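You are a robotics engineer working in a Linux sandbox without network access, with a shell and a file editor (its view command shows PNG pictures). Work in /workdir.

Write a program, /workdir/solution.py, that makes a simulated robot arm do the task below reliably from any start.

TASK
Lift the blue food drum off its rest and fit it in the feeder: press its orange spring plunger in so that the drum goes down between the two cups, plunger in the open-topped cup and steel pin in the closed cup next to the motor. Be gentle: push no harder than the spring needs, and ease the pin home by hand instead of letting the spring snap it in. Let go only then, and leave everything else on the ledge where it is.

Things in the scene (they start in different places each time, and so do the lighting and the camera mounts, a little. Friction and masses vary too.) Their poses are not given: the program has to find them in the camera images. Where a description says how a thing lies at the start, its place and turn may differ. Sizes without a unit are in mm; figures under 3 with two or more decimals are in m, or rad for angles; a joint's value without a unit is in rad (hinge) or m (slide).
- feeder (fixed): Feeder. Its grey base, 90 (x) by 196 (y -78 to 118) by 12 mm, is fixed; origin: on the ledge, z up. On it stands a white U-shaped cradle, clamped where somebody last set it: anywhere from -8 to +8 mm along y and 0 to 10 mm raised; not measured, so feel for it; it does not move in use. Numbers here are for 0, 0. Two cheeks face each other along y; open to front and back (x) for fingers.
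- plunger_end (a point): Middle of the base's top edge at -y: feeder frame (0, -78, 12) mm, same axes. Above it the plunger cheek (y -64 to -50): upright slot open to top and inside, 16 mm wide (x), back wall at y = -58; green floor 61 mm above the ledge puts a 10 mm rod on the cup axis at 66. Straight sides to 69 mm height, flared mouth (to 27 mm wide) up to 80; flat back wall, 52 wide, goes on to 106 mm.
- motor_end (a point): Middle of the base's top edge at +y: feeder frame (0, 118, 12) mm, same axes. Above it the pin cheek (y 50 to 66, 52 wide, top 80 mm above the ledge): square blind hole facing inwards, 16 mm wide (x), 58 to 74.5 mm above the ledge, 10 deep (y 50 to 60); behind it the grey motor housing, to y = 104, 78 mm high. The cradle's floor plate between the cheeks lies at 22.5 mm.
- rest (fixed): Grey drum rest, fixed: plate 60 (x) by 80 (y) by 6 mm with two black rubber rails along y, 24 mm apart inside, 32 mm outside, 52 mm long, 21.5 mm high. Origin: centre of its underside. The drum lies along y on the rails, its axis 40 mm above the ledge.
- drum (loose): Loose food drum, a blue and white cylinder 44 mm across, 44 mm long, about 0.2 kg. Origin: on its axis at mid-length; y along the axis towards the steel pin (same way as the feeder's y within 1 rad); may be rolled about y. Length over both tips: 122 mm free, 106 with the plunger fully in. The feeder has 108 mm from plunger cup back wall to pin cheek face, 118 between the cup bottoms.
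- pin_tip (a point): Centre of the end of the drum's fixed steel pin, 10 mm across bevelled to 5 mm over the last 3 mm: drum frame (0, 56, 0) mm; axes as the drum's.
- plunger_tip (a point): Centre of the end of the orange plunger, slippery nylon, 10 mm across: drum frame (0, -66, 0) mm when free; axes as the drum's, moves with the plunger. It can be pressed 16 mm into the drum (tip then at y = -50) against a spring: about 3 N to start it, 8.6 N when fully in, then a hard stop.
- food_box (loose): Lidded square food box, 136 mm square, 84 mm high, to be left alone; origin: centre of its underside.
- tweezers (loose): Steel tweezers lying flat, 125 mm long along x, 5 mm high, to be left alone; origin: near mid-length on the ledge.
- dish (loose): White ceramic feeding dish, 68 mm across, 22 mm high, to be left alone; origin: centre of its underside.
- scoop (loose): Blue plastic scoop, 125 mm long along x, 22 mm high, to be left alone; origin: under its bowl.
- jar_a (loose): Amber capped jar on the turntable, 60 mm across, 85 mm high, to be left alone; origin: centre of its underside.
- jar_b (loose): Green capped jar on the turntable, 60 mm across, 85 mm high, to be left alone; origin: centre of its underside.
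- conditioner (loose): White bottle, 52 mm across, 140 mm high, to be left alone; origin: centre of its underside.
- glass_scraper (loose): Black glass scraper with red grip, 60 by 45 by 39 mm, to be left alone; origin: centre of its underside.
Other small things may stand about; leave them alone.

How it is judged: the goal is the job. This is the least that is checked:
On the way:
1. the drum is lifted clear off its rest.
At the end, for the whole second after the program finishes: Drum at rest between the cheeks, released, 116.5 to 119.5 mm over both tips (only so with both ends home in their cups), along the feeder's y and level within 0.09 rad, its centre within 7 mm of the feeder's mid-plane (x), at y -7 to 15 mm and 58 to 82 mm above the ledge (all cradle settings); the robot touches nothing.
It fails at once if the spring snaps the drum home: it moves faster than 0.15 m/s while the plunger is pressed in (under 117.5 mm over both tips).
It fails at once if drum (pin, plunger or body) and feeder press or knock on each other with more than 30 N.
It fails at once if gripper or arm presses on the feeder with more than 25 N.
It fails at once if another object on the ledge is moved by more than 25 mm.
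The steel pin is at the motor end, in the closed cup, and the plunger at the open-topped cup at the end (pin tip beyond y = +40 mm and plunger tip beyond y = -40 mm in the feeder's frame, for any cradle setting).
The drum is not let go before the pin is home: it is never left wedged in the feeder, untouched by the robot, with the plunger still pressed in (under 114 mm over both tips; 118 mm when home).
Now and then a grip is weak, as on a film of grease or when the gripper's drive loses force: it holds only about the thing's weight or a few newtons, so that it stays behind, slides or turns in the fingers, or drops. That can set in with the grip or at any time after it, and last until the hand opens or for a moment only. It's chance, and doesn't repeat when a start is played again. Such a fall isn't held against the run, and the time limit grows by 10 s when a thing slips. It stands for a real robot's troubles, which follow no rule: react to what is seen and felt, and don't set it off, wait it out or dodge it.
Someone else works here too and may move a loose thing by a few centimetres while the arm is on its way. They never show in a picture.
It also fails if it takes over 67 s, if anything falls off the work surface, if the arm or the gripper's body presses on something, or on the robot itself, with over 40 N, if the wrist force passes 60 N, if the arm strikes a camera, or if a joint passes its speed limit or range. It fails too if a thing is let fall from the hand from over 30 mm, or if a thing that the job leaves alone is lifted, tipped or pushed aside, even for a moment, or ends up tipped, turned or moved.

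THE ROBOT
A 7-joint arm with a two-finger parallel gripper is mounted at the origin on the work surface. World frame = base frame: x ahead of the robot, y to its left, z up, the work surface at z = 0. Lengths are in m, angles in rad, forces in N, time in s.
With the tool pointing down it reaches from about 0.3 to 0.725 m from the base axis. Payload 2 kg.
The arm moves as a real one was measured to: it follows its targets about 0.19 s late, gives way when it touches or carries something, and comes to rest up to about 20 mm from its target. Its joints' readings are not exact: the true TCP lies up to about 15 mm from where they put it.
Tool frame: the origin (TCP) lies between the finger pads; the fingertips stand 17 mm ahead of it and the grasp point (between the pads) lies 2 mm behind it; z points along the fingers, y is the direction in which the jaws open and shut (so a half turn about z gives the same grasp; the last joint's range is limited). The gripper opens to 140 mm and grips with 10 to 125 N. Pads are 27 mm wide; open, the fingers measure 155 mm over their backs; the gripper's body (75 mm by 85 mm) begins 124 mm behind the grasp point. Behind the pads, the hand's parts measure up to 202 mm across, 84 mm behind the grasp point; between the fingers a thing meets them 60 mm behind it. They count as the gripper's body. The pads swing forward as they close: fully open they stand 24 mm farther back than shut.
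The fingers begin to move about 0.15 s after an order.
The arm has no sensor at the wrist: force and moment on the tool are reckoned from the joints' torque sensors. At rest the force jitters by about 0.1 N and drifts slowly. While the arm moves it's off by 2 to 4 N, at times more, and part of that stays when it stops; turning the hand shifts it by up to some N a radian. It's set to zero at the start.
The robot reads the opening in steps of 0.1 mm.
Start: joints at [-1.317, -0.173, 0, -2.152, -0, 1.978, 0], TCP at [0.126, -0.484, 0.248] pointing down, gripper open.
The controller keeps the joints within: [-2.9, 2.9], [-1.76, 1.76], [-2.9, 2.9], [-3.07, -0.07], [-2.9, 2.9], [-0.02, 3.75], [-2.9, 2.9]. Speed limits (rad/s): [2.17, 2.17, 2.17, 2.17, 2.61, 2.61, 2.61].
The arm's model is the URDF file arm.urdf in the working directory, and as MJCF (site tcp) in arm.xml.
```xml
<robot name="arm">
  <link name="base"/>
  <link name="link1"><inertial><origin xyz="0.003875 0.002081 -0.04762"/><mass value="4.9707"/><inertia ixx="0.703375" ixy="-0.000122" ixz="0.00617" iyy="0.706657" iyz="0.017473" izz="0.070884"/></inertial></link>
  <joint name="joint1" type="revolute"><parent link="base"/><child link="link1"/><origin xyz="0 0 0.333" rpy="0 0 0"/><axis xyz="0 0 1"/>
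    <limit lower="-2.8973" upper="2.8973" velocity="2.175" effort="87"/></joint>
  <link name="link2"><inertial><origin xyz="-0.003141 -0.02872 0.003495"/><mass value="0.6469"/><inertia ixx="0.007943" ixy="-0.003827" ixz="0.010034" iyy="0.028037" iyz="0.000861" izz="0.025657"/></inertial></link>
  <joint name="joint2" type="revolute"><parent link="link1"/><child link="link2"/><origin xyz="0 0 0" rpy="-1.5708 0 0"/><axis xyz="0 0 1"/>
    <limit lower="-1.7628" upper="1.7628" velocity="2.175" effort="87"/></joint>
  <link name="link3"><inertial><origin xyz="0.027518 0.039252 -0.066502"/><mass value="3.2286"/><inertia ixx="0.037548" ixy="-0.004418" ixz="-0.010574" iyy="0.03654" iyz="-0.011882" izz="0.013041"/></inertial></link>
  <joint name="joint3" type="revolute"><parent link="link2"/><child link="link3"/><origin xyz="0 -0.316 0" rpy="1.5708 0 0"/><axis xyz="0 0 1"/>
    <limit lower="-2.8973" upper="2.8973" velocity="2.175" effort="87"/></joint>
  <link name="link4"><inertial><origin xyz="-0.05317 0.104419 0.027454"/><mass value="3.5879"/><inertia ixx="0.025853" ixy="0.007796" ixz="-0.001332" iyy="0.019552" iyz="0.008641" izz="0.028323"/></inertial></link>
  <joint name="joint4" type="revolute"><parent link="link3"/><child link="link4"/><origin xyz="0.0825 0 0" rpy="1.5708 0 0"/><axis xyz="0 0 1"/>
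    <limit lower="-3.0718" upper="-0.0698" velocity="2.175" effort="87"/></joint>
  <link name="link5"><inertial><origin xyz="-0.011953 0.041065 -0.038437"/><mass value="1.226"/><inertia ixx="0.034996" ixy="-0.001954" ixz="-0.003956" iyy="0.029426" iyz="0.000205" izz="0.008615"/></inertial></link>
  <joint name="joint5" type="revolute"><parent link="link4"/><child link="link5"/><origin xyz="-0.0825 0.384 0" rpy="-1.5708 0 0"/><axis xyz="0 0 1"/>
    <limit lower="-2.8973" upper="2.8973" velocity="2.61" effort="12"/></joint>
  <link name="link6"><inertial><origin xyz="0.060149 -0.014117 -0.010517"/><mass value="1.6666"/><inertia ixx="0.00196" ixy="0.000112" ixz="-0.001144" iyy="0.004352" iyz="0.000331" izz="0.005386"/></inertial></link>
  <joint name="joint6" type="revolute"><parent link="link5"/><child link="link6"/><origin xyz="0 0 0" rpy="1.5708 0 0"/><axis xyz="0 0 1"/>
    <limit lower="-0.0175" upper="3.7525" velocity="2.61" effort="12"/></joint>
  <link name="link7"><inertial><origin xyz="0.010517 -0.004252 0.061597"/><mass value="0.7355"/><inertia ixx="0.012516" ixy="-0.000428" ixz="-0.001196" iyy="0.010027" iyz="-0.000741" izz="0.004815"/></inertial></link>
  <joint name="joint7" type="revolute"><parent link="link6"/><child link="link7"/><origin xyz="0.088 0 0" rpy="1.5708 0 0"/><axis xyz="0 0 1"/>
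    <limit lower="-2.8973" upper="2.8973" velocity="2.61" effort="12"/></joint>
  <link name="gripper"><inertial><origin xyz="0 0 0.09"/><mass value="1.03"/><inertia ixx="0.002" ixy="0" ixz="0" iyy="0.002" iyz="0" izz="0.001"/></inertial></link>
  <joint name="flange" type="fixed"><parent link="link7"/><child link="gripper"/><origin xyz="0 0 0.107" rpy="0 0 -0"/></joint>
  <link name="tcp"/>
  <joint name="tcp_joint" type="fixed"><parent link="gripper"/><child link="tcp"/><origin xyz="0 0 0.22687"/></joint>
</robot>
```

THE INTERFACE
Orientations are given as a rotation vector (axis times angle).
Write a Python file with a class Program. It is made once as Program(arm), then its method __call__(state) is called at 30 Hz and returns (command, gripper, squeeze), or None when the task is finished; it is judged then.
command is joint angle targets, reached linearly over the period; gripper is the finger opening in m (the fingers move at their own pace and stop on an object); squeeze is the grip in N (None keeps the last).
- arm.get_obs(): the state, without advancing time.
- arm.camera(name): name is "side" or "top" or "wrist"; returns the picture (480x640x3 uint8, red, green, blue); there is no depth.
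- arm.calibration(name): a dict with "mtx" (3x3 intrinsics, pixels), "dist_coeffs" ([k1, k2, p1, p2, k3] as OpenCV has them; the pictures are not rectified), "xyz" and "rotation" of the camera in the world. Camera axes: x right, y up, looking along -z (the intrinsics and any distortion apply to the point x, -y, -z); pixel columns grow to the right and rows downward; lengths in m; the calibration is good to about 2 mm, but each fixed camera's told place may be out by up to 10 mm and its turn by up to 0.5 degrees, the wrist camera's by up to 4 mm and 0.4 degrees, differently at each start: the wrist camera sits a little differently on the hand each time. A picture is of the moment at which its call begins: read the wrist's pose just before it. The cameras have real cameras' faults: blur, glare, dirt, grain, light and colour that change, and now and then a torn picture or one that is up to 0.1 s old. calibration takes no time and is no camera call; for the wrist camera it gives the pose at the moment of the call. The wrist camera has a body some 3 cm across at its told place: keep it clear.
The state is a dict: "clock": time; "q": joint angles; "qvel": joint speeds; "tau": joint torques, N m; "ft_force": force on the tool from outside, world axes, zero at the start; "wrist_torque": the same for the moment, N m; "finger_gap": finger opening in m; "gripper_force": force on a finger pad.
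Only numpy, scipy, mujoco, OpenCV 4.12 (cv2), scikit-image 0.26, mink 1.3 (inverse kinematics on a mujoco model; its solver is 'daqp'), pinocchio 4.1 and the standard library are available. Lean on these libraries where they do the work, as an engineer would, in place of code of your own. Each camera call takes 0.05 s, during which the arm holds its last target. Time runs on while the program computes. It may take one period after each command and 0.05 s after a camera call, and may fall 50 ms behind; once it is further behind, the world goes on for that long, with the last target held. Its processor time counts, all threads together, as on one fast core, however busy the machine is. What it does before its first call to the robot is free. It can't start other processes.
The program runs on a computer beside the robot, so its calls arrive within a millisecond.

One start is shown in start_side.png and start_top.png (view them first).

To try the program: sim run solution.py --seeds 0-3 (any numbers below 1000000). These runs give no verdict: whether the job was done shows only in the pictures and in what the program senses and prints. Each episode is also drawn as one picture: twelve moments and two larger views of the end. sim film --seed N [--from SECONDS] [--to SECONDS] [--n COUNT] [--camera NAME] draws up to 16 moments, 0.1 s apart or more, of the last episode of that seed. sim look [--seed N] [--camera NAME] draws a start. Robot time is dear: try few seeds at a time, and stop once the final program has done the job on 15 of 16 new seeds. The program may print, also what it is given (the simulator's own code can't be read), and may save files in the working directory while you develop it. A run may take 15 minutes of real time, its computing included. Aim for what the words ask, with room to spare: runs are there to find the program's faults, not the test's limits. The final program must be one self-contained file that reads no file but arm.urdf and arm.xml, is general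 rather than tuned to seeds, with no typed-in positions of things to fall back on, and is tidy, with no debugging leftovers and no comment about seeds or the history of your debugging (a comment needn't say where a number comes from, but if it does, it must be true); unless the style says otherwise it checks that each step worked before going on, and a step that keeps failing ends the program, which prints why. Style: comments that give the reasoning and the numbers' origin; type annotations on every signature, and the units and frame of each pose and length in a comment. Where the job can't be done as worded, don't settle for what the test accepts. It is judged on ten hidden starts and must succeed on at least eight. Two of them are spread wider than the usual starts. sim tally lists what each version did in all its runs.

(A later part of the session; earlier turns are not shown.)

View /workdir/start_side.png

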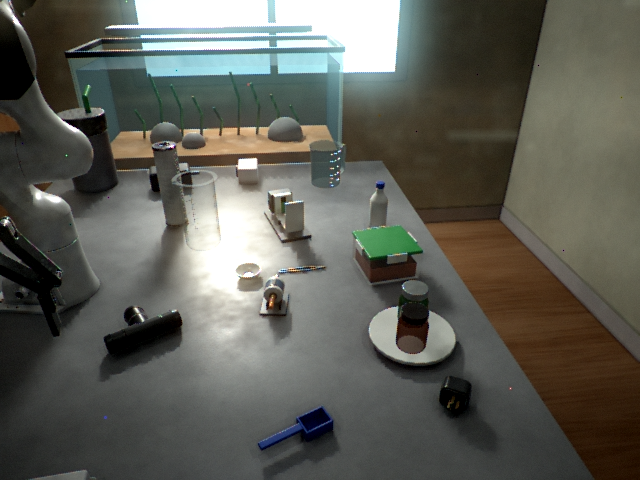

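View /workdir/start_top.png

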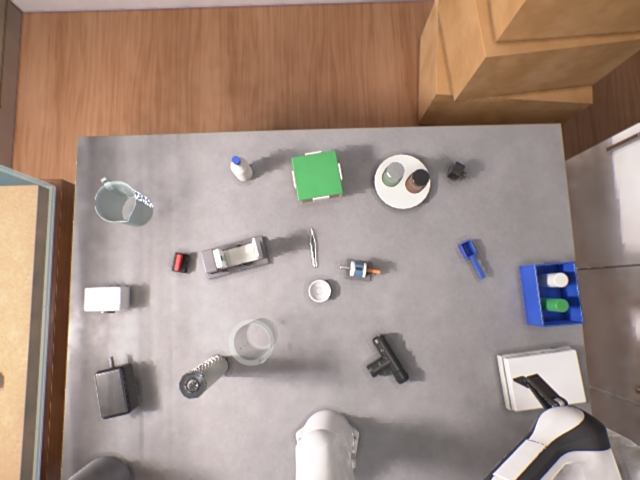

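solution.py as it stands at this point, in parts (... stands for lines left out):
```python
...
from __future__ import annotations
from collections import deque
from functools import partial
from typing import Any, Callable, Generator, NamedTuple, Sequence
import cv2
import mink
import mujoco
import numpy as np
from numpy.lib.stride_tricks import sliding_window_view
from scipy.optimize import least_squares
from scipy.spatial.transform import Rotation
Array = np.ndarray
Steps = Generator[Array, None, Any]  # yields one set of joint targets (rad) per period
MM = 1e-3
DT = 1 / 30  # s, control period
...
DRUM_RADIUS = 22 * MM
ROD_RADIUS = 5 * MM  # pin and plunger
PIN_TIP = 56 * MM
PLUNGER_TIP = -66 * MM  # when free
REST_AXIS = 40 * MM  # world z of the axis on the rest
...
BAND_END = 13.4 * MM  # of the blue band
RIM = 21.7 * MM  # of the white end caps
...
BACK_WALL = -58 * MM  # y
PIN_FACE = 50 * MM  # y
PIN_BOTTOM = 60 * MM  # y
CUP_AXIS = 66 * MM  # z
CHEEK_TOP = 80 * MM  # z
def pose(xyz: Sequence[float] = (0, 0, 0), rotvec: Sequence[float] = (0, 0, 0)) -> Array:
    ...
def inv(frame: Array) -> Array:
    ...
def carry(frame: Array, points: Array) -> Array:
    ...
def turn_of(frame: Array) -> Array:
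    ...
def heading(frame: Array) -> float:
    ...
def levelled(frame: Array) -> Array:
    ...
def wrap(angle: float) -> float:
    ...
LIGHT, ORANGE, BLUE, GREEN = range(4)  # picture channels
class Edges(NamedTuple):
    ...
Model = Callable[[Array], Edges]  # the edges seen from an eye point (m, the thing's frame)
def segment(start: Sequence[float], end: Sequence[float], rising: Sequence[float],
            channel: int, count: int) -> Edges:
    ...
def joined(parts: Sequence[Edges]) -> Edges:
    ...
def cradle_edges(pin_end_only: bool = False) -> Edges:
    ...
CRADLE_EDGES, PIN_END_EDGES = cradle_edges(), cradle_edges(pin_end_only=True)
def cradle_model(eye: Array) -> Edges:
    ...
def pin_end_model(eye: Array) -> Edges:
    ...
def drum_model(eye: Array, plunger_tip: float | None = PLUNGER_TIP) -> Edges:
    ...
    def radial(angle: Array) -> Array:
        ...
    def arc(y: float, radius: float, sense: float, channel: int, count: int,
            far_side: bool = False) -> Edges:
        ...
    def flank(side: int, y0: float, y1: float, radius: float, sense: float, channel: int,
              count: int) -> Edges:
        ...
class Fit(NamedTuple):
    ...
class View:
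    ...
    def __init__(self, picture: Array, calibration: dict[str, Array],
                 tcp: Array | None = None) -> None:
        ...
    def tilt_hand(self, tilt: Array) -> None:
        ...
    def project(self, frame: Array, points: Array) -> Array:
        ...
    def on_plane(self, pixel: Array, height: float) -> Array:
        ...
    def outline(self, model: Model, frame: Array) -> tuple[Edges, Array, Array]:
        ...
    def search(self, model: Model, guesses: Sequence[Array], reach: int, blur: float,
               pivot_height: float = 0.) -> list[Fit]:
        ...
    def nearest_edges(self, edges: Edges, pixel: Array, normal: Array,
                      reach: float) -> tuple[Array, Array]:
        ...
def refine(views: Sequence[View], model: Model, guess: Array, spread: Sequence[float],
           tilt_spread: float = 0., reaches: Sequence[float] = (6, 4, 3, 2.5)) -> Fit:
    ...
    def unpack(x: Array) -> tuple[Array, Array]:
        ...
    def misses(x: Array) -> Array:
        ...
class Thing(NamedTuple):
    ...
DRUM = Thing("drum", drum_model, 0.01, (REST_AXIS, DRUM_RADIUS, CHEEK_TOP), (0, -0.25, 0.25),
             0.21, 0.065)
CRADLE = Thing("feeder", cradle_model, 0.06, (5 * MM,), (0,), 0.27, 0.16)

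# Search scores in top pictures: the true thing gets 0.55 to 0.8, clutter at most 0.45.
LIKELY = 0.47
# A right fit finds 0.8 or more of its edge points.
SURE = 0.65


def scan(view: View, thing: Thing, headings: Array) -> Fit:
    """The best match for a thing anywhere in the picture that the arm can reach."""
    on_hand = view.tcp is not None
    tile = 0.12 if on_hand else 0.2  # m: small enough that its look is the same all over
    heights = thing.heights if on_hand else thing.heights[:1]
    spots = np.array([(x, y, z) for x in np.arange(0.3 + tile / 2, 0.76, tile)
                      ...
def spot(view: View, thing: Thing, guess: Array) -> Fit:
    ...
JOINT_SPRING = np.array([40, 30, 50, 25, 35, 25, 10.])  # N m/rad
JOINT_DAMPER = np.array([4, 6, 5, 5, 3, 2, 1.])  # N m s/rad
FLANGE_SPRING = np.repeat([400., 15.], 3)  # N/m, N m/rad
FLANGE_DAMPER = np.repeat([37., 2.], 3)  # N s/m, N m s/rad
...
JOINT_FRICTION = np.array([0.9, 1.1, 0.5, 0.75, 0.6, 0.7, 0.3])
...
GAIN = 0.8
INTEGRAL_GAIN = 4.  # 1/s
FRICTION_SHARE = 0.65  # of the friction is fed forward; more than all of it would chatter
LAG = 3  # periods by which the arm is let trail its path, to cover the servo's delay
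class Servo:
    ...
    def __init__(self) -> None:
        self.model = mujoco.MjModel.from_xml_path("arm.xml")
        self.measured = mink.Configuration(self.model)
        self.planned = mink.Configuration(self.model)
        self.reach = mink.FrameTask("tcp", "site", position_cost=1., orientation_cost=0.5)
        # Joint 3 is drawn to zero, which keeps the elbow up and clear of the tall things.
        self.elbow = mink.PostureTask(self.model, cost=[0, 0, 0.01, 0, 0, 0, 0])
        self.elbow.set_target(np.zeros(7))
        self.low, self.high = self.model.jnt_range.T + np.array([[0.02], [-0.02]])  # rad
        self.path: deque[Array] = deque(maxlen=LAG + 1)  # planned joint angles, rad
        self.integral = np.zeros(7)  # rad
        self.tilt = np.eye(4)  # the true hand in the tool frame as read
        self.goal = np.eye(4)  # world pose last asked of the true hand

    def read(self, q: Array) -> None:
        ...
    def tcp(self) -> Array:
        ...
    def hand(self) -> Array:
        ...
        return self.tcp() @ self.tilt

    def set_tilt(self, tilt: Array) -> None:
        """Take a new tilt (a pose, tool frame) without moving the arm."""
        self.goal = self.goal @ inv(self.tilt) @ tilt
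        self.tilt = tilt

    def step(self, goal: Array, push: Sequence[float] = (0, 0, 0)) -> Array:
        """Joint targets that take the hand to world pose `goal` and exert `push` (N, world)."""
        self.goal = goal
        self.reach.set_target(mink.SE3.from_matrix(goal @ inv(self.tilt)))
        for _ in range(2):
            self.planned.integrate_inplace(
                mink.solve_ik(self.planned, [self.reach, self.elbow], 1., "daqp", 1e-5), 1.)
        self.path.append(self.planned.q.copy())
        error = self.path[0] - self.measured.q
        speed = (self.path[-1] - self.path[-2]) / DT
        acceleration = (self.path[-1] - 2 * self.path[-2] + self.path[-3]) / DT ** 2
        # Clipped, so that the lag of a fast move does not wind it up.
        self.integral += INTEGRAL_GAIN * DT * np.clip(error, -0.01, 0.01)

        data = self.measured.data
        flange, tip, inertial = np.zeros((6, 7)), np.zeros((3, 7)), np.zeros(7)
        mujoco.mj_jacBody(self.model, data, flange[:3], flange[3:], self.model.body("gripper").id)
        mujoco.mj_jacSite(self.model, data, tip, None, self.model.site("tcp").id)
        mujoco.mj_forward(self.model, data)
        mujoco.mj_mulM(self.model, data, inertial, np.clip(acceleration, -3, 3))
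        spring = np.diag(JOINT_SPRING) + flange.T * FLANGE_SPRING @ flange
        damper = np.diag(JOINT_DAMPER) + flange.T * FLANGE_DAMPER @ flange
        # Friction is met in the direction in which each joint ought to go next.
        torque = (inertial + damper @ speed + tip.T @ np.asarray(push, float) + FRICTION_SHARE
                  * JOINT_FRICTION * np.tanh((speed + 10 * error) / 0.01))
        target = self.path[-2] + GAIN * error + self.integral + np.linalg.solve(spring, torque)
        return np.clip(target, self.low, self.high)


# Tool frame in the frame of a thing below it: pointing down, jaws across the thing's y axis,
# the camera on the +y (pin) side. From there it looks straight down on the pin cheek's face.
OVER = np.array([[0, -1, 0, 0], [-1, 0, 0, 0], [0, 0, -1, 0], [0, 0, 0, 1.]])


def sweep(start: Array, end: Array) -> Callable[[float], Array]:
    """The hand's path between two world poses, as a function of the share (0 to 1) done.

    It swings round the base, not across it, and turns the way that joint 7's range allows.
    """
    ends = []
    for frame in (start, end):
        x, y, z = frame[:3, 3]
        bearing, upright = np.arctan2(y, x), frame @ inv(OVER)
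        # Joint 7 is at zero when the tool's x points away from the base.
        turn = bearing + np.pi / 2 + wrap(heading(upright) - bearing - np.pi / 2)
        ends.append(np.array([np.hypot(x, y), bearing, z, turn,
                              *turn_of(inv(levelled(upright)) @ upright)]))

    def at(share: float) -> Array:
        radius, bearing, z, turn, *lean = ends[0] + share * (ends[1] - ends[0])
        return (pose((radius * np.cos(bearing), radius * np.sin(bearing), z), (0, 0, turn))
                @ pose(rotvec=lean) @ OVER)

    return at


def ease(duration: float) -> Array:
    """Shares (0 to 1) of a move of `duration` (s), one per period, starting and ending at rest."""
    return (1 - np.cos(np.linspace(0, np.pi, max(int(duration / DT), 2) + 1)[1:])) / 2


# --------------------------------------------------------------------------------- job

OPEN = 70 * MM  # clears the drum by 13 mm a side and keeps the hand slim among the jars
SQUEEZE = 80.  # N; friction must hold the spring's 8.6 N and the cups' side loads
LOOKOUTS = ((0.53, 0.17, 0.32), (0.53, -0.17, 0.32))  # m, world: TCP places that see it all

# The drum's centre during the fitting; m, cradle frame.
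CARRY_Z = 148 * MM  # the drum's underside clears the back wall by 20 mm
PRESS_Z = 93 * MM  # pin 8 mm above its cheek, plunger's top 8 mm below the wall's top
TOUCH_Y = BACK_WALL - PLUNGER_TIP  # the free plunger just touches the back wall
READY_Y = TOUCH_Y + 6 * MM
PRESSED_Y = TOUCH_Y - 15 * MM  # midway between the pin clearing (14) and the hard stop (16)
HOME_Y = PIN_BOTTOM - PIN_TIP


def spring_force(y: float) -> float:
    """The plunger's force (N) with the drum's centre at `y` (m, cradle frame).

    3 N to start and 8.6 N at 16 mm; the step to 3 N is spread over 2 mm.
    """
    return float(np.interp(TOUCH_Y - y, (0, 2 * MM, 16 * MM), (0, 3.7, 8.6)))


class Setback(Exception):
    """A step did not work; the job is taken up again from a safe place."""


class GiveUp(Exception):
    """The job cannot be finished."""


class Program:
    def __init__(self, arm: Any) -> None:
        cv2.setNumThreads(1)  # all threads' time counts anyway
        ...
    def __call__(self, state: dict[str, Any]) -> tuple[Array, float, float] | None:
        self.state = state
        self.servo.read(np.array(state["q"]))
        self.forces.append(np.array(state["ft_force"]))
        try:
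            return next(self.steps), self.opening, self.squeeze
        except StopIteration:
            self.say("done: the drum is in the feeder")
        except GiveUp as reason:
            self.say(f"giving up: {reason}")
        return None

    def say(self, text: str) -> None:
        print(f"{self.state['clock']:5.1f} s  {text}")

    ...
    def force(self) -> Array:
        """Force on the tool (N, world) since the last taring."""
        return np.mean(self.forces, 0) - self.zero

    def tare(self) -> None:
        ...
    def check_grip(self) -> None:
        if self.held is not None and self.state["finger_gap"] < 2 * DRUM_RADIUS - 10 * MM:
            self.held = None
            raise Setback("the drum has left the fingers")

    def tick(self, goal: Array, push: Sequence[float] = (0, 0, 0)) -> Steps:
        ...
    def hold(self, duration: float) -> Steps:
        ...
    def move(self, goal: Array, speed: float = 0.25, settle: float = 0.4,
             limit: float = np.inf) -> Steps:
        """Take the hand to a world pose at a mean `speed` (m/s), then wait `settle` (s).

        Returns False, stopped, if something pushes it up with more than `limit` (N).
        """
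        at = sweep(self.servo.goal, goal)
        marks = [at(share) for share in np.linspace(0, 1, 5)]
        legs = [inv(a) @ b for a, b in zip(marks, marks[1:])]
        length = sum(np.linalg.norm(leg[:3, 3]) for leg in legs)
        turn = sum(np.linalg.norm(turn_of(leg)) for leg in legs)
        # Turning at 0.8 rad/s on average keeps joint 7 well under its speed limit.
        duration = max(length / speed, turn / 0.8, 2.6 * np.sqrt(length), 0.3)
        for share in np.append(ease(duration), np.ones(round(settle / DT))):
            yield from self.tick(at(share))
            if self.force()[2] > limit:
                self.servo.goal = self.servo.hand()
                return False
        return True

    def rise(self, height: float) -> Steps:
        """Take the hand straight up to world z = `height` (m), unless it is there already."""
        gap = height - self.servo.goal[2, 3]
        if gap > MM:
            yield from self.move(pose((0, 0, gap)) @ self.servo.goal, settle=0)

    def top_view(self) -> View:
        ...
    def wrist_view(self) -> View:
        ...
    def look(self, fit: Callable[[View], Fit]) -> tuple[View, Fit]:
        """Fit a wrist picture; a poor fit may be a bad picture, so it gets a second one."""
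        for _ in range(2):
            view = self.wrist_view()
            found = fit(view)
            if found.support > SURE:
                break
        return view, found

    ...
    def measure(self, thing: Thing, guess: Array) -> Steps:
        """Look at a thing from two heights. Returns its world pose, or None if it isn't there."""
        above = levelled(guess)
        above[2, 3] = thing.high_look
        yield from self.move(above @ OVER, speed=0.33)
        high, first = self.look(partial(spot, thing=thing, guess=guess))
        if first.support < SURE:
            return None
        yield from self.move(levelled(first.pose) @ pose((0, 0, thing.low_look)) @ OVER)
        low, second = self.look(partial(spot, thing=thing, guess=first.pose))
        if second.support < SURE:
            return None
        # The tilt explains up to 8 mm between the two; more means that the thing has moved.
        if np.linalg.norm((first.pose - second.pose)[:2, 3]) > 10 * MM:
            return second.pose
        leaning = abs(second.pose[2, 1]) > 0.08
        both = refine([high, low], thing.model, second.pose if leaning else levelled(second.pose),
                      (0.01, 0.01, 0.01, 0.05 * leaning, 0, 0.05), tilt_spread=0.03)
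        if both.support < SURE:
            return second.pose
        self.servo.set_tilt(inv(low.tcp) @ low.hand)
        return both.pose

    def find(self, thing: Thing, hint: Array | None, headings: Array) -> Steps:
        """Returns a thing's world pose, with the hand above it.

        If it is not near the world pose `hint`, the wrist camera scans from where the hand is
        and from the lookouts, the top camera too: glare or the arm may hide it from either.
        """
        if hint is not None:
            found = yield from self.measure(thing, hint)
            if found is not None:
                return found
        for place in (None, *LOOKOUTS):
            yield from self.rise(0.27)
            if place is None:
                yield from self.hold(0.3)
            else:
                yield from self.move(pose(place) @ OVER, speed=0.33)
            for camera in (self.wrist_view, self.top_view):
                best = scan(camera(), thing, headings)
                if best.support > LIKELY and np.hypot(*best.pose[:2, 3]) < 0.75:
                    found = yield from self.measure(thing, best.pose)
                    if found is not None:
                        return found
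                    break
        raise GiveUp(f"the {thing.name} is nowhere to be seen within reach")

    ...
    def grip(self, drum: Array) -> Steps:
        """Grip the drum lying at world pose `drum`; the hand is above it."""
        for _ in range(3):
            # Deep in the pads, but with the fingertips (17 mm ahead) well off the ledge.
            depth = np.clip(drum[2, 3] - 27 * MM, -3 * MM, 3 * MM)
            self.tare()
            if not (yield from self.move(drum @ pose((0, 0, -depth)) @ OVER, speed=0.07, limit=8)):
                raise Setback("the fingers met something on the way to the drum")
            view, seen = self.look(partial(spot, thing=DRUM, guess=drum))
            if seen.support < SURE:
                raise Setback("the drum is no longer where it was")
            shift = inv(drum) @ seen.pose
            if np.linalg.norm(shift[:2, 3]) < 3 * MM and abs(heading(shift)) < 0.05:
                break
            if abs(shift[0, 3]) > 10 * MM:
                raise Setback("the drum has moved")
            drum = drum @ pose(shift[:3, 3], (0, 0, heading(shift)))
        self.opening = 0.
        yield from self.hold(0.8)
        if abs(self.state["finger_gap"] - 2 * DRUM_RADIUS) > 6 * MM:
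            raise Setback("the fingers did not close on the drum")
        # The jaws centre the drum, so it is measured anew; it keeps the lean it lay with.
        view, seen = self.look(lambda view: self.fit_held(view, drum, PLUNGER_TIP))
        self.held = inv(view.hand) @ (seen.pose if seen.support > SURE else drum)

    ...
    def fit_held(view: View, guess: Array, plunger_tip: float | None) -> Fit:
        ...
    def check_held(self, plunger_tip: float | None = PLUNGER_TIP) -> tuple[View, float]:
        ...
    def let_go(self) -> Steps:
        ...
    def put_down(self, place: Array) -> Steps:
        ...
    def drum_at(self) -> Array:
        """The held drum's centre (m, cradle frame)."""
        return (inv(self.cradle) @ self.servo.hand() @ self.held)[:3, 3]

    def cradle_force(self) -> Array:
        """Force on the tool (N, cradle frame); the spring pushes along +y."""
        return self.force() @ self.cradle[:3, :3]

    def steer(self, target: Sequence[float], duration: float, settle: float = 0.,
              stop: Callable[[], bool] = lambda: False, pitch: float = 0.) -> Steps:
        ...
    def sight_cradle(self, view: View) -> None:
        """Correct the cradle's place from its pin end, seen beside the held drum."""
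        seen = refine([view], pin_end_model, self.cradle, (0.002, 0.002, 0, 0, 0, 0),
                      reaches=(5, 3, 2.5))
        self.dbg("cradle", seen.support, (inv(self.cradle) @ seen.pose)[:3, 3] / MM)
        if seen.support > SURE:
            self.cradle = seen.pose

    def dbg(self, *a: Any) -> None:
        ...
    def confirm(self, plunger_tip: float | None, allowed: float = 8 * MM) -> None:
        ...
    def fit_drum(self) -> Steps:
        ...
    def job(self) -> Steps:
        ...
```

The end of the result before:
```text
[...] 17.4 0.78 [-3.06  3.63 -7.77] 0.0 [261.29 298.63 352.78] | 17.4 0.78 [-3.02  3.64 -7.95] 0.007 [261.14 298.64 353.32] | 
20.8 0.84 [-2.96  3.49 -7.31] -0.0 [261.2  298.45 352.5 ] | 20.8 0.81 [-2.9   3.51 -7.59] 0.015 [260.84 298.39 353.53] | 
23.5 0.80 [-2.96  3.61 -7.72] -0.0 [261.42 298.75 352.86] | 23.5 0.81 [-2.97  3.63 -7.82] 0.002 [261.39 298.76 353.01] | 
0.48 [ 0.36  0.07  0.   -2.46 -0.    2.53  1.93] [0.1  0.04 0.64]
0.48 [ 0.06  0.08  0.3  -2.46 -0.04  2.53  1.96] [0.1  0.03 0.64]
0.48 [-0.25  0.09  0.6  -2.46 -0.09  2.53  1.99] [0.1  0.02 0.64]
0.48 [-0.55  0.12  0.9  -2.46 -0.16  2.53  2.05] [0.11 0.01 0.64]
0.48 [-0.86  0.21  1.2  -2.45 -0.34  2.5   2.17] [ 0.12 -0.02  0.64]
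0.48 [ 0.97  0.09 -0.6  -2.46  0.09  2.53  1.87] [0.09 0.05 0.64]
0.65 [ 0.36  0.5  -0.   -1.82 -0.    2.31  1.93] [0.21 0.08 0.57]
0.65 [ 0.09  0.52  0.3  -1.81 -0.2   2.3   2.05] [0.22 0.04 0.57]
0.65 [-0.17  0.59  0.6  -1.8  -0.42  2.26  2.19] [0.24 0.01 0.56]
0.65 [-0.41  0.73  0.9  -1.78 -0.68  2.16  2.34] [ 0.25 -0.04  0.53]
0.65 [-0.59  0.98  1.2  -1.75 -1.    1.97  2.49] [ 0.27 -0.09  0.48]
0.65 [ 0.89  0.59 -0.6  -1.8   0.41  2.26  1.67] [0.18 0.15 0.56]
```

```bash
cd /workdir; python - <<'E'
s=open('dev/part2.py').read()
def rep(a,b):
    global s
    assert s.count(a)==1,(s.count(a),a); s=s.replace(a,b)
rep('''        self.measured = mink.Configuration''','''        self.model.jnt_range[:] += (0.05, -0.05)  # rad, room for the servo's overshoot
        self.measured = mink.Configuration''')
rep('''        # Joint 3 is drawn to zero, which keeps the elbow up and clear of the tall things.
        self.elbow = mink.PostureTask(self.model, cost=[0, 0, 0.01, 0, 0, 0, 0])
        self.elbow.set_target(np.zeros(7))
        self.low, self.high = self.model.jnt_range.T + np.array([[0.02], [-0.02]])  # rad
''','''        self.elbow = mink.PostureTask(self.model, cost=[0, 0, 0.02, 0, 0, 0, 0])
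        self.swivel = 0.  # rad, joint 3's target; zero keeps the elbow straight up
        self.push = np.zeros(3)  # N, world: the force that the hand is expected to exert
''')
rep('''goal: Array, push: Sequence[float] = (0, 0, 0)) -> Array:
        """Joint targets that take the hand to world pose `goal` and exert `push` (N, world)."""
        self.goal = goal
''','''goal: Array) -> Array:
        """Joint targets (rad) for one period of taking the hand to world pose `goal`."""
        self.goal = goal
        self.elbow.set_target(np.eye(7)[2] * self.swivel)
''')
rep("np.asarray(push, float)","self.push")
rep("np.clip(target, self.low, self.high)","np.clip(target, *(self.model.jnt_range + (-0.04, 0.04)).T)")
rep('''        mujoco.mj_forward(self.model, data)
''','')
rep('''        data = self.measured.data
''','''        data = self.measured.data
        mujoco.mj_forward(self.model, data)
''')
rep('''def sweep(start''','''def wrist_angle(hand: Array) -> float:
    """Joint 7's angle (rad) for a world pose of the hand, with the elbow straight up."""
    return wrap(np.arctan2(hand[1, 3], hand[0, 3]) - np.arctan2(hand[1, 0], hand[0, 0]))


def swivel_for(hand: Array) -> float:
    """Joint 3's angle (rad) for a world pose of the hand.

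    Joint 7 ends at 2.9 rad. Swinging the elbow out by 1.2 rad spares it 0.25 rad or more.
    """
    angle = wrist_angle(hand)
    return float(-np.sign(angle) * np.interp(abs(angle), (2.6, 3.05, np.pi), (0, 1.2, 1.35)))


def sweep(start''')
rep('''        # Joint 7 is at zero when the tool's x points away from the base.
        turn = bearing + np.pi / 2 + wrap(heading(upright) - bearing - np.pi / 2)
        ends.append(np.array([np.hypot(x, y), bearing, z, turn,
                              *turn_of(inv(levelled(upright)) @ upright)]))
''','''        turn = bearing + np.pi / 2 - wrist_angle(frame)
        lean = turn_of(pose(rotvec=(0, 0, -turn)) @ upright)
        ends.append(np.array([np.hypot(x, y), bearing, z, turn, *lean]))
''')
s=s[:s.index('# --------------------------------------------------------------------------------- job')]
open('dev/part2.py','w').write(s)
E
cat > dev/part3.py <<'E'
# --------------------------------------------------------------------------------- job

OPEN = 70 * MM  # clears the drum by 13 mm a side and keeps the hand slim among the jars
SQUEEZE = 80.  # N; friction must hold the spring's 8.6 N and the cups' side loads
FULL_SQUEEZE = 125.  # N, the gripper's most
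LOOKOUTS = ((0.53, 0.17, 0.32), (0.53, -0.17, 0.32))  # m, world: the TCP over each half of its reach
ANY_HEADING = np.arange(0, 2 * np.pi, 0.2)  # rad
TRIES = 5

# The drum's centre during the fitting; m, cradle frame.
CARRY_Z = 148 * MM  # the drum's underside clears the back wall by 20 mm
PRESS_Z = 93 * MM  # pin 8 mm above its cheek, plunger's top 8 mm below the wall's top
TOUCH_Y = BACK_WALL - PLUNGER_TIP  # the free plunger just touches the back wall
READY_Y = TOUCH_Y + 6 * MM
PRESSED_Y = TOUCH_Y - 15 * MM  # midway between the pin clearing (14) and the hard stop (16)
HOME_Y = PIN_BOTTOM - PIN_TIP

# Forces, N. In slow moves just after taring, the reading was seen to be off by up to 2 N.
HARD_STOP = 10.8  # along y: more than the spring's 8.6 N can explain
RUBBING = 5.  # along y: so little that the pin must be bearing on its cheek
FLOOR = 4.5  # along z: more than the plunger's drag on the wall, which reads 1 to 2 N
JAMMED = 9.  # along z

# m, drum frame: the tops of the band's edges and of the plunger's tip. In the wrist picture
# they repeat to 0.6 pixels while the grip holds.
LANDMARKS = np.array([(0, BAND_END, DRUM_RADIUS), (0, -BAND_END, DRUM_RADIUS),
                      (0, PLUNGER_TIP, ROD_RADIUS)])
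SLIP_PIXELS = 1.6


def spring_force(y: float) -> float:
    """The plunger's force (N) with the drum's centre at `y` (m, cradle frame).

    3 N to start and 8.6 N at 16 mm; the step to 3 N is spread over 2 mm.
    """
    return float(np.interp(TOUCH_Y - y, (0, 2 * MM, 16 * MM), (0, 3.7, 8.6)))


def fit_held(view: View, guess: Array, model: Model, lean: float = 0.) -> Fit:
    """Fit the drum near world pose `guess`, letting it turn by about `lean` (rad) in the pads."""
    guesses = [guess @ pose((0, 0, drop), (pitch, 0, 0)) for drop in (0, -0.012)
               for pitch in ((0, -2 * lean, 2 * lean) if lean else (0,))]
    start = view.search(model, guesses, 35, 1.5)[0].pose
    return refine([view], model, start, (0.005, 0.005, 0.005, lean, 0, 0.03))


class Setback(Exception):
    """A step did not work; the job is taken up again from a safe place."""


class GiveUp(Exception):
    """The job cannot be finished."""


class Program:
    def __init__(self, arm: Any) -> None:
        cv2.setNumThreads(1)  # all threads' time counts anyway
        self.arm = arm
        self.servo = Servo()
        self.state: dict[str, Any] = {}
        self.forces: deque[Array] = deque(maxlen=5)  # N, world: enough to calm the jitter
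        self.places: deque[Array] = deque(maxlen=6)  # m, world: the TCP's last places
        self.zero = np.zeros(3)  # N, world: the force reading out of contact
        self.opening = OPEN
        self.squeeze = SQUEEZE
        self.cradle = np.eye(4)  # world pose
        self.held: Array | None = None  # the drum's pose in the hand, while it is gripped
        self.steps = self.job()

    def __call__(self, state: dict[str, Any]) -> tuple[Array, float, float] | None:
        self.state = state
        self.servo.read(np.array(state["q"]))
        self.forces.append(np.array(state["ft_force"]))
        self.places.append(self.servo.tcp()[:3, 3])
        try:
            return next(self.steps), self.opening, self.squeeze
        except StopIteration:
            self.say("done: the drum is in the feeder")
        except GiveUp as reason:
            self.say(f"giving up: {reason}")
        return None

    def say(self, text: str) -> None:
        print(f"{self.state['clock']:5.1f} s  {text}")

    # ---- moving and sensing

    def force(self) -> Array:
        """Force on the tool (N, world) since the last taring."""
        return np.mean(self.forces, 0) - self.zero

    def tare(self) -> None:
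        self.zero = np.mean(self.forces, 0)

    def stalled(self, direction: Array) -> bool:
        """Whether the hand has all but stopped along a world direction."""
        return bool(abs((self.places[-1] - self.places[0]) @ direction) < 0.3 * MM)

    def grip_is_slack(self) -> bool:
        return bool(self.state["gripper_force"] < SQUEEZE / 2)

    def tick(self, goal: Array) -> Steps:
        """One period towards the hand's world pose `goal`."""
        yield self.servo.step(goal)
        # The pads give by about 4 mm on the drum; much more, and it is not between them.
        if self.held is not None and self.state["finger_gap"] < 2 * DRUM_RADIUS - 12 * MM:
            self.held = None
            raise Setback("the drum has left the fingers")

    def hold(self, duration: float) -> Steps:
        for _ in range(round(duration / DT)):
            yield from self.tick(self.servo.goal)

    def move(self, goal: Array, speed: float = 0.25, settle: float = 0.4,
             limit: float = np.inf) -> Steps:
        """Take the hand to a world pose at a mean `speed` (m/s), then wait `settle` (s).

        Returns False, stopped, if something pushes it up with more than `limit` (N).
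        """
        at = sweep(self.servo.goal, goal)
        marks = [at(share) for share in np.linspace(0, 1, 5)]
        legs = [inv(a) @ b for a, b in zip(marks, marks[1:])]
        length = sum(np.linalg.norm(leg[:3, 3]) for leg in legs)
        turn = sum(np.linalg.norm(turn_of(leg)) for leg in legs)
        swivel, swing = self.servo.swivel, swivel_for(goal) - self.servo.swivel
        # The rates (rad/s) keep joints 1 and 7 near half their speed limits, and the root keeps
        # the acceleration under 0.75 m/s^2.
        duration = max(length / speed + abs(swing) / 1., turn / 0.8, 2.6 * np.sqrt(length), 0.3)
        for share in np.append(ease(duration), np.ones(round(settle / DT))):
            self.servo.swivel = swivel + share * swing
            yield from self.tick(at(share))
            if self.force()[2] > limit:
                self.servo.goal = self.servo.hand()
                return False
        return True

    def rise(self, height: float) -> Steps:
        """Take the hand straight up to world z = `height` (m), unless it is there already."""
        gap = height - self.servo.goal[2, 3]
        if gap > MM:
            yield from self.move(pose((0, 0, gap)) @ self.servo.goal, settle=0.1)

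    def top_view(self) -> View:
        return View(self.arm.camera("top"), self.arm.calibration("top"))

    def wrist_view(self) -> View:
        """A wrist picture. It may be 0.1 s old, so what it is to show must be at rest in it."""
        self.servo.read(np.array(self.arm.get_obs()["q"]))
        calibration = self.arm.calibration("wrist")
        view = View(self.arm.camera("wrist"), calibration, self.servo.tcp())
        view.tilt_hand(self.servo.tilt)
        return view

    def look(self, fit: Callable[[View], Fit]) -> tuple[View, Fit]:
        """Fit a wrist picture; a poor fit may be a bad picture, so it gets a second one."""
        for _ in range(2):
            view = self.wrist_view()
            found = fit(view)
            if found.support > SURE:
                break
        return view, found

    # ---- finding things

    def measure(self, thing: Thing, guess: Array) -> Steps:
        """Look at a thing from two heights. Returns its world pose, or None if it isn't there."""
        for _ in range(3):
            above = levelled(guess)
            above[2, 3] = thing.high_look
            yield from self.move(above @ OVER, speed=0.33)
            high, first = self.look(partial(spot, thing=thing, guess=guess))
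            if first.support < SURE:
                return None
            yield from self.move(levelled(first.pose) @ pose((0, 0, thing.low_look)) @ OVER)
            low, second = self.look(partial(spot, thing=thing, guess=first.pose))
            guess = second.pose if second.support > SURE else first.pose
            # The tilt explains up to 8 mm between the two; more means that the thing has moved.
            if second.support > SURE and np.linalg.norm((first.pose - guess)[:2, 3]) < 10 * MM:
                leans = abs(guess[2, 1]) > 0.08  # else it is taken to lie level
                both = refine([high, low], thing.model, guess if leans else levelled(guess),
                              (0.01, 0.01, 0.01, 0.05 * leans, 0, 0.05), tilt_spread=0.03)
                if both.support > SURE:
                    self.servo.set_tilt(inv(low.tcp) @ low.hand)
                    return both.pose
            yield from self.rise(thing.high_look)
        return None

    def find(self, thing: Thing, hint: Array | None, headings: Array) -> Steps:
        """Returns a thing's world pose, with the hand above it.

        If it is not near the world pose `hint`, the wrist and top cameras scan for it at the
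        given `headings` (rad, world), with the hand at several places: glare or the arm may
        hide it from either.
        """
        if hint is not None:
            found = yield from self.measure(thing, hint)
            if found is not None:
                return found
        for place in (None, *LOOKOUTS):
            yield from self.rise(0.24)
            if place is None:
                yield from self.hold(0.3)
            else:
                yield from self.move(pose(place) @ OVER, speed=0.33)
            for camera in (self.wrist_view, self.top_view):
                best = scan(camera(), thing, headings)
                if best.support > LIKELY and 0.3 < np.hypot(*best.pose[:2, 3]) < 0.76:
                    found = yield from self.measure(thing, best.pose)
                    if found is not None:
                        return found
        raise GiveUp(f"the {thing.name} is nowhere to be seen within reach")

    # ---- holding the drum

    def grip(self, drum: Array) -> Steps:
        """Grip the drum lying at world pose `drum`; the hand is above it."""
        for _ in range(3):
            # A little below the axis, but with the fingertips (17 mm ahead) well off the ledge.
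            depth = np.clip(drum[2, 3] - 27 * MM, -3 * MM, 3 * MM)
            self.tare()
            if not (yield from self.move(drum @ pose((0, 0, -depth)) @ OVER, speed=0.06, limit=7)):
                raise Setback("the fingers met something on the way to the drum")
            _, seen = self.look(lambda view: fit_held(view, drum, drum_model))
            shift = inv(drum) @ seen.pose
            if seen.support < SURE or abs(shift[0, 3]) > 10 * MM:
                raise Setback("the drum is no longer where it was")
            if np.linalg.norm(shift[:2, 3]) < 3 * MM and abs(heading(shift)) < 0.05:
                break
            drum = drum @ pose(shift[:3, 3], (0, 0, heading(shift)))
        self.opening, self.squeeze = 0., SQUEEZE
        yield from self.hold(0.8)
        if abs(self.state["finger_gap"] - 2 * DRUM_RADIUS) > 7 * MM:
            raise Setback("the fingers did not close on the drum")
        # The jaws centre the drum, so it is measured anew; it keeps the lean it lay with.
        view, seen = self.look(lambda view: fit_held(view, drum, drum_model))
        if seen.support < PARTLY_SURE:
            raise Setback("the drum is not to be seen between the fingers")
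        self.held = inv(view.hand) @ seen.pose

    def sight_drum(self, pressed: bool) -> tuple[View, bool]:
        """Measure the drum in the hand again. Returns the picture and whether the grip held.

        A torn picture can look like a slip, so a slip must show twice.
        """
        model = partial(drum_model, plunger_tip=None if pressed else PLUNGER_TIP)
        marks = LANDMARKS[:2] if pressed else LANDMARKS
        for _ in range(2):
            view = self.wrist_view()
            expected = view.hand @ self.held
            seen = fit_held(view, expected, model, lean=0. if pressed else 0.1)
            moved = np.abs(view.project(seen.pose, marks) - view.project(expected, marks)).max()
            self.dbg("drum", seen.support, moved)
            if seen.support > PARTLY_SURE and moved < SLIP_PIXELS:
                # Its depth and lean were seen better on the rest; only creep is taken in.
                seen = refine([view], model, expected, (MM, MM, 0, 0, 0, 0), reaches=(3, 2.5))
                self.held = inv(view.hand) @ seen.pose
                return view, True
        if seen.support > PARTLY_SURE:
            self.held = inv(view.hand) @ seen.pose
        self.squeeze = FULL_SQUEEZE
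        return view, False

    def check_grip(self, pressed: bool = False) -> View:
        """Make sure that the drum is firmly held. Returns the picture that shows it."""
        view, firm = self.sight_drum(pressed)
        if not firm:
            raise Setback("the drum has slipped in the fingers")
        if self.grip_is_slack():
            raise Setback("the grip has gone slack")
        return view

    def let_go(self) -> Steps:
        self.held = None
        self.opening = OPEN
        yield from self.hold(0.6)
        self.servo.push = np.zeros(3)

    def put_down(self, place: Array) -> Steps:
        """Lay the drum down at world pose `place`, where it lay before, and let go."""
        over = place.copy()
        over[2, 3] = (self.servo.goal @ self.held)[2, 3]
        yield from self.move(over @ inv(self.held), settle=0)
        yield from self.move(pose((0, 0, 0.025)) @ place @ inv(self.held), settle=0.3)
        self.sight_drum(pressed=False)
        self.tare()
        # The limit (N) is the drum's weight and as much again.
        yield from self.move(pose((0, 0, -0.006)) @ place @ inv(self.held), speed=0.025, limit=4)

    # ---- fitting the drum

    def drum_at(self) -> Array:
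        """The held drum's centre (m, cradle frame)."""
        return (inv(self.cradle) @ self.servo.hand() @ self.held)[:3, 3]

    def drum_goal(self) -> Array:
        """The pose (cradle frame) last asked of the held drum."""
        return inv(self.cradle) @ self.servo.goal @ self.held

    def cradle_force(self) -> Array:
        """Force on the tool (N, cradle frame); the spring pushes along +y."""
        return self.force() @ self.cradle[:3, :3]

    def guide(self, drum: Array) -> Steps:
        """One period towards a pose of the drum (cradle frame), bearing the spring's force."""
        self.servo.push = -spring_force(drum[1, 3]) * self.cradle[:3, 1]
        yield from self.tick(self.cradle @ drum @ inv(self.held))

    def steer(self, target: Sequence[float], duration: float, settle: float = 0.,
              stop: Callable[[], bool] | None = None, pitch: float = 0.) -> Steps:
        """Take the drum's centre straight to `target` (m, cradle frame) in `duration` (s).

        It ends along the cradle's y but for `pitch` (rad, pin end up), and waits `settle` (s).
        Returns True if `stop` ended the move early.
        """
        start = self.drum_goal()
        centre, lean = start[:3, 3], turn_of(start)
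        for share in np.append(ease(duration), np.ones(round(settle / DT))):
            yield from self.guide(pose(centre + share * (target - centre),
                                       lean + share * ((pitch, 0, 0) - lean)))
            if stop is not None and stop():
                return True
        return False

    def sight_cradle(self, view: View) -> None:
        """Correct the cradle's place from its pin end, seen beside the held drum.

        The joint readings miss up to 2 mm of play, which changes with the load.
        """
        seen = refine([view], pin_end_model, self.cradle, (2 * MM, 2 * MM, 0, 0, 0, 0),
                      reaches=(5, 3, 2.5))
        self.dbg("cradle", seen.support, (inv(self.cradle) @ seen.pose)[:3, 3] / MM)
        if seen.support > SURE:
            self.cradle = seen.pose
        self.dbg("   at", self.drum_at() / MM, self.cradle_force())

    def dbg(self, *a: Any) -> None:
        pass

    def press(self) -> Steps:
        """Bring the drum between the cheeks and press its plunger in against the back wall."""
        yield from self.move(self.cradle @ pose((0, READY_Y, CARRY_Z)) @ inv(self.held), settle=0.1)
        self.check_grip()
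        yield from self.steer((0, READY_Y, PRESS_Z), 1., 0.4)
        self.sight_cradle(self.check_grip())
        self.tare()

        def amiss() -> bool:
            """The hard stop is felt, or far too little of the spring: the drum is sliding."""
            felt = self.cradle_force()[1]
            return (felt > HARD_STOP or felt < spring_force(self.drum_at()[1]) - 5
                    or self.grip_is_slack())

        # A pause 2 mm short lets the camera set the last of the way under the full load.
        if (yield from self.steer((0, PRESSED_Y + 2 * MM, PRESS_Z), 1.8, 0.3, amiss)):
            yield from self.steer(self.drum_at(), 0.1, 0.2)
        self.sight_cradle(self.check_grip(pressed=True))
        if self.drum_at()[1] > PRESSED_Y + 5 * MM or self.cradle_force()[1] < 3:
            raise Setback("the plunger did not go in")
        yield from self.steer((0, PRESSED_Y, PRESS_Z), 0.4, 0.2, amiss)

    def lower(self) -> Steps:
        """Slide the pressed drum down. Returns whether the plunger was felt on the slot's floor."""
        drum = self.drum_goal()
        for step in range(round(6 / DT)):
            force, height = self.cradle_force(), self.drum_at()[2]
            near_floor = height < CUP_AXIS + 5 * MM  # heights by camera are good to some 3 mm
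            if force[2] > JAMMED or (near_floor and force[2] > FLOOR
                                     and self.stalled(self.cradle[:3, 2])):
                return near_floor
            if height < CUP_AXIS - 8 * MM:
                break
            # Keep to the 2 mm between the plunger's hard stop and the pin's cheek by feel.
            give = 3 * MM * DT * (int(force[1] > HARD_STOP) - int(force[1] < RUBBING))
            drum[1, 3] = np.clip(drum[1, 3] + give, PRESSED_Y - 2.5 * MM, PRESSED_Y + 2.5 * MM)
            speed = np.interp(drum[2, 3], (CUP_AXIS, CUP_AXIS + 8 * MM), (8 * MM, 18 * MM))  # m/s
            drum[2, 3] = max(drum[2, 3] - speed * DT * min(step / 8, 1), height - 5 * MM)
            yield from self.guide(drum)
        return False

    def ease_home(self, floor: float, pitch: float) -> Steps:
        """Let the spring out slowly. Returns whether the pin has bottomed in its cup.

        `floor` is the drum's z (m, cradle frame) when it is level with the plunger on the
        slot's floor; `pitch` (rad) raises the pin end from there.
        """
        def bottomed() -> bool:
            """The pin, not the hand, bears the spring."""
            relief = spring_force(self.drum_at()[1]) - self.cradle_force()[1]
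            return relief > 7 or (relief > 4.5 and self.stalled(self.cradle[:3, 1]))

        height = floor + 0.3 * MM + 55 * MM * pitch  # the plunger's tip is some 55 mm away
        yield from self.steer((0, self.drum_goal()[1, 3] if self.drum_at()[1] < PRESSED_Y + MM
                               else PRESSED_Y, height), 0.5 if pitch else 0.2, 0.2, pitch=pitch)
        view, _ = self.sight_drum(pressed=True)
        self.sight_cradle(view)
        # Some 7 mm/s, a twentieth of what counts as a snap.
        felt = yield from self.steer((0, HOME_Y + 2.5 * MM, height), 2., 1.5, bottomed, pitch)
        self.dbg("home", felt, self.drum_at() / MM, self.cradle_force())
        # Stop pressing on, but keep the pin against the bottom.
        yield from self.steer(self.drum_at() + (0, 0.2 * MM, 0), 0.1, 0.2, pitch=pitch)
        view, _ = self.sight_drum(pressed=True)
        self.sight_cradle(view)
        return abs(self.drum_at()[1] - HOME_Y) < 2.5 * MM

    def insert(self) -> Steps:
        """Fit the held drum; it is still held at the end."""
        yield from self.press()
        if not (yield from self.lower()):
            # Most likely the pin has caught its cheek's top edge.
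            self.say("the drum stuck on its way down; pressing a little further")
            yield from self.steer((0, self.drum_goal()[1, 3], PRESS_Z), 0.8)
            self.sight_cradle(self.check_grip(pressed=True))
            yield from self.steer((0, PRESSED_Y - MM, PRESS_Z), 0.3, 0.3)
            if not (yield from self.lower()):
                raise Setback("the drum does not go down between the cheeks")
        floor = self.drum_at()[2]
        self.dbg("floor", self.drum_at() / MM, self.cradle_force())
        # 0.035 rad moves the pin by 3.7 mm, about half of the play it has in its cup.
        for pitch in (0., -0.035, 0.035):
            if (yield from self.ease_home(floor, pitch)):
                return
            self.say("the pin missed its cup")
        raise Setback("the pin does not go into its cup")

    def withdraw(self) -> Steps:
        """Take the held drum out of the cradle, if it is in there, letting the spring out slowly."""
        x, y, z = self.drum_at()
        if abs(x) > 0.03 or abs(y) > 0.05 or z > CARRY_Z - 0.02:
            return
        if z < PRESS_Z - 5 * MM and y < HOME_Y + 3 * MM:
            yield from self.steer((0, PRESSED_Y, z), 0.8)
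            yield from self.steer((0, PRESSED_Y, PRESS_Z), 1.5, 0.2)
        height = max(self.drum_at()[2], PRESS_Z)
        yield from self.steer((0, max(y, READY_Y), height), 1.5 if y < TOUCH_Y else 0.6, 0.1)

    def is_fitted(self) -> Steps:
        """Leave the released drum, and return whether it is seen to lie in both cups."""
        yield from self.move(self.cradle @ pose((0, HOME_Y, 0.135)) @ OVER, speed=0.1)
        home = self.cradle @ pose((0, HOME_Y, CUP_AXIS))
        model = partial(drum_model, plunger_tip=None)
        view, seen = self.look(lambda view: fit_held(view, home, model))
        x, y, z = (inv(home) @ seen.pose)[:3, 3]
        self.dbg("final", seen.support, x / MM, y / MM, z / MM)
        # With the pin on top of its cheek, the drum would lie 10 mm higher and 4 mm further on.
        return seen.support > PARTLY_SURE and abs(x) < 5 * MM and abs(y) < 4 * MM and z < 7 * MM

    # ---- the whole job

    def job(self) -> Steps:
        top = self.top_view()
        rough = scan(top, DRUM, ANY_HEADING)
        hint, headings = None, np.arange(0, 2 * np.pi, 0.1)
        if rough.support > LIKELY:
            # The feeder points the same way as the drum within 1 rad.
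            hint, headings = rough.pose, heading(rough.pose) + np.arange(-1.1, 1.11, 0.1)
        rough = scan(top, CRADLE, headings)
        # The cradle is measured first, while no drum in the hand hides it.
        self.cradle = yield from self.find(CRADLE, rough.pose if rough.support > LIKELY else None,
                                           headings)
        # The hand's tilt depends on the arm's posture, so each place keeps its own.
        cradle_tilt = self.servo.tilt
        self.dbg("cradle", self.cradle[:3, 3] / MM, turn_of(cradle_tilt))
        carry_height = self.cradle[2, 3] + CARRY_Z  # m, world
        rest = rest_tilt = None  # the drum's world pose when first gripped, and the tilt there

        for attempt in range(TRIES):
            try:
                if self.held is not None:
                    # Only a fresh grip tells again just how the drum lies in the hand.
                    yield from self.withdraw()
                    yield from self.rise(carry_height)
                    self.servo.set_tilt(rest_tilt)
                    yield from self.put_down(rest)
                    hint = rest
                if attempt:
                    yield from self.let_go()
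                    yield from self.rise(carry_height)
                hint = yield from self.find(DRUM, hint, ANY_HEADING)
                self.dbg("drum", hint[:3, 3] / MM, heading(hint), turn_of(self.servo.tilt))
                yield from self.grip(hint)
                self.dbg("held", self.held[:3, 3] / MM, turn_of(self.held @ OVER))
                if rest is None:
                    rest, rest_tilt = hint, self.servo.tilt
                yield from self.rise(carry_height)
                self.check_grip()
                self.servo.set_tilt(cradle_tilt)
                yield from self.insert()
                yield from self.let_go()
                if (yield from self.is_fitted()):
                    return
                raise Setback("the released drum does not lie in both cups")
            except Setback as reason:
                self.say(str(reason))
                if self.held is None and self.opening == 0:
                    # It can only have fallen from where the hand is.
                    hint = levelled(self.servo.hand() @ inv(OVER))
                    hint[2, 3] = REST_AXIS
        raise GiveUp(f"{TRIES} tries have failed")
E
python - <<'E'
s=open('/workdir/dev/part2.py').read()
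s=s.replace('''SURE = 0.65
''','''SURE = 0.65
PARTLY_SURE = 0.5  # fingers and cradle hide or shade some of the held drum's edges
''')
open('/workdir/dev/part2.py','w').write(s)
E
cat > dev/mk.sh <<'E'
cd /workdir; cat dev/part1.py dev/part2.py dev/part3.py > solution.py; cat solution.py dev/wrap.py > dev/run.py
E
sh dev/mk.sh; sim run dev/run.py --seeds 0,2,14,13 || true
```

```text
seed 0: ran (27.03 s, 1.63 s of it while the program computed)
  peaks (forces smoothed over 0.04 s; joint_speed as a share of its limit): {'wrist_N': 8.75, 'joint_speed': 0.54}
  printed:
    5.2 cradle [512.421 175.622  10.435] [-0.02  -0.023 -0.   ]
    8.7 drum [ 621.02  -178.184   40.681] -0.08 [ 0.01  -0.035  0.   ]
    11.2 held [ 0.854  0.181 -4.247] [-0.001  0.001 -0.004]
    12.3 drum 0.81 0.89
    14.1 drum 0.77 1.08
    15.6 drum 0.80 1.02
    15.6 cradle 0.91 [1.36  0.923 0.   ]
    15.6    at [-1.48  12.87  92.037] [ 1.12  -0.955 -1.366]
    17.8 drum 0.76 0.52
    17.8 cradle 1.00 [-0.857 -0.427  0.   ]
    17.8    at [ 0.418 -5.196 92.522] [-1.229  7.031 -3.177]
    21.2 floor [ 0.333 -6.476 63.342] [-0.61   8.178  4.862]
    21.6 drum 0.81 0.43
    21.6 cradle 1.00 [-0.011 -0.145  0.   ]
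    21.6    at [ 0.464 -6.052 63.354] [-1.019  8.695  5.113]
    23.5 home True [ 0.52   3.647 63.707] [1.282 0.021 3.558]
    23.8 drum 0.82 0.40
    23.8 cradle 1.00 [0.552 0.484 0.   ]
    23.8    at [ 0.11   2.952 63.6  ] [ 1.265 -0.74   3.471]
    25.6 final 0.82 -1.03 -0.28 0.83
     25.6 s  done: the drum is in the feeder
    log 36380
seed 2: ran (26.87 s, 0.97 s of it while the program computed)
  peaks (forces smoothed over 0.04 s; joint_speed as a share of its limit): {'wrist_N': 8.8, 'joint_speed': 0.51}
  printed:
    5.1 cradle [462.524 237.605   6.309] [-0.028 -0.018 -0.   ]
    8.7 drum [ 472.215 -168.235   37.454] -0.67 [-0.015 -0.03   0.   ]
    11.2 held [ 0.109  0.29  -4.342] [-0.002  0.001 -0.001]
    12.2 drum 0.84 1.18
    14.1 drum 0.85 0.55
    15.5 drum 0.84 0.75
    15.5 cradle 0.91 [0.955 1.324 0.   ]
    15.5    at [-0.919 13.079 92.274] [-0.456  0.968 -0.674]
    17.6 drum 0.88 0.25
    17.6 cradle 1.00 [-0.818 -0.621  0.   ]
    17.6    at [ 0.41  -4.88  92.675] [-1.315  6.759 -3.821]
    21.1 floor [ 0.437 -6.724 62.243] [-1.136  7.913  4.514]
    21.5 drum 0.89 0.25
    21.5 cradle 1.00 [-0.099  0.066  0.   ]
    21.5    at [ 0.674 -6.64  62.26 ] [-1.289  7.912  4.446]
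    23.4 home True [ 0.619  3.236 62.659] [ 0.581 -0.087  4.909]
    23.7 drum 0.90 0.15
    23.7 cradle 0.94 [0.527 0.44  0.   ]
    23.7    at [ 0.284  2.753 62.48 ] [ 0.507 -0.897  5.139]
    25.5 final 0.86 -0.90 -0.84 -0.87
     25.5 s  done: the drum is in the feeder
    log 28863
seed 14: ran (26.6 s, 1.62 s of it while the program computed)
  peaks (forces smoothed over 0.04 s; joint_speed as a share of its limit): {'wrist_N': 8.97, 'joint_speed': 0.36}
  printed:
    4.6 cradle [ 532.696 -278.301    6.573] [ 0.017 -0.026  0.   ]
    8.2 drum [641.726 110.849  41.526] 0.40 [ 0.002 -0.029 -0.   ]
    10.9 held [ 0.05  -0.113 -2.77 ] [-0.002 -0.     0.007]
    11.9 drum 0.84 1.10
    13.7 drum 0.77 0.97
    15.1 drum 0.73 1.75
    15.1 drum 0.76 1.03
    15.1 cradle 0.85 [ 1.517 -0.192  0.   ]
    15.1    at [-1.407 14.656 91.97 ] [-0.626 -1.025 -2.553]
    17.4 drum 0.76 0.78
    17.4 cradle 1.00 [-0.777 -0.956  0.   ]
    17.4    at [ 0.396 -4.546 92.741] [-0.6    8.578 -0.521]
    20.7 floor [ 0.124 -7.465 63.689] [-1.121  8.974  4.503]
    21.1 drum 0.83 0.43
    21.1 cradle 1.00 [-0.137  0.004  0.   ]
    21.1    at [ 0.356 -7.471 63.526] [-1.05   9.774  5.724]
    23.1 home True [ 0.487  4.308 63.764] [ 1.127 -0.252  2.489]
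    23.4 drum 0.82 0.63
    23.4 cradle 1.00 [0.417 0.45  0.   ]
    23.4    at [-0.011  3.564 63.832] [0.988 0.055 1.721]
    25.2 final 0.91 -1.64 0.87 0.42
     25.2 s  done: the drum is in the feeder
    log 46572
seed 13: ran (27.59 s, 1.43 s of it while the program computed)
  peaks (forces smoothed over 0.04 s; joint_speed as a share of its limit): {'wrist_N': 11.83, 'joint_speed': 0.47}
  printed:
    4.3 cradle [ 570.841 -231.943   12.687] [-0.007 -0.029 -0.   ]
    8.3 drum [591.648 228.358  43.082] -0.80 [-0.034 -0.006 -0.   ]
    11.0 held [-1.224 -1.248 -3.276] [ 0.002  0.002 -0.004]
    12.1 drum 0.86 0.65
    14.4 drum 0.81 0.88
    15.9 drum 0.78 0.68
    15.9 cradle 0.91 [1.699 0.583 0.   ]
    15.9    at [-1.428 13.523 92.729] [-0.516 -0.68  -2.7  ]
    18.1 drum 0.82 0.31
    18.1 cradle 1.00 [-0.714 -1.097  0.   ]
    18.1    at [ 0.019 -4.612 92.799] [-2.788  7.598  0.925]
    21.6 floor [ 0.361 -6.965 62.463] [-1.285  8.156  9.05 ]
    22.0 drum 0.82 0.44
    22.0 cradle 1.00 [-0.105 -0.004  0.   ]
    22.0    at [ 1.141 -6.954 62.354] [-1.754  8.105 11.098]
    24.1 home True [ 0.807  4.258 62.58 ] [ 0.223 -0.206  5.694]
    24.4 drum 0.81 0.31
    24.4 cradle 0.97 [0.278 0.494 0.   ]
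    24.4    at [ 0.421  3.643 62.635] [ 1.122 -0.344  4.648]
    26.2 final 0.89 -0.64 0.06 -2.19
     26.2 s  done: the drum is in the feeder
    log 50233
seed 0 drawn, picture: /workdir/pics/film_10_0.png
seed 2 drawn, picture: /workdir/pics/film_10_2.png
seed 13 drawn, picture: /workdir/pics/film_10_13.png
seed 14 drawn, picture: /workdir/pics/film_10_14.png
4 run
```

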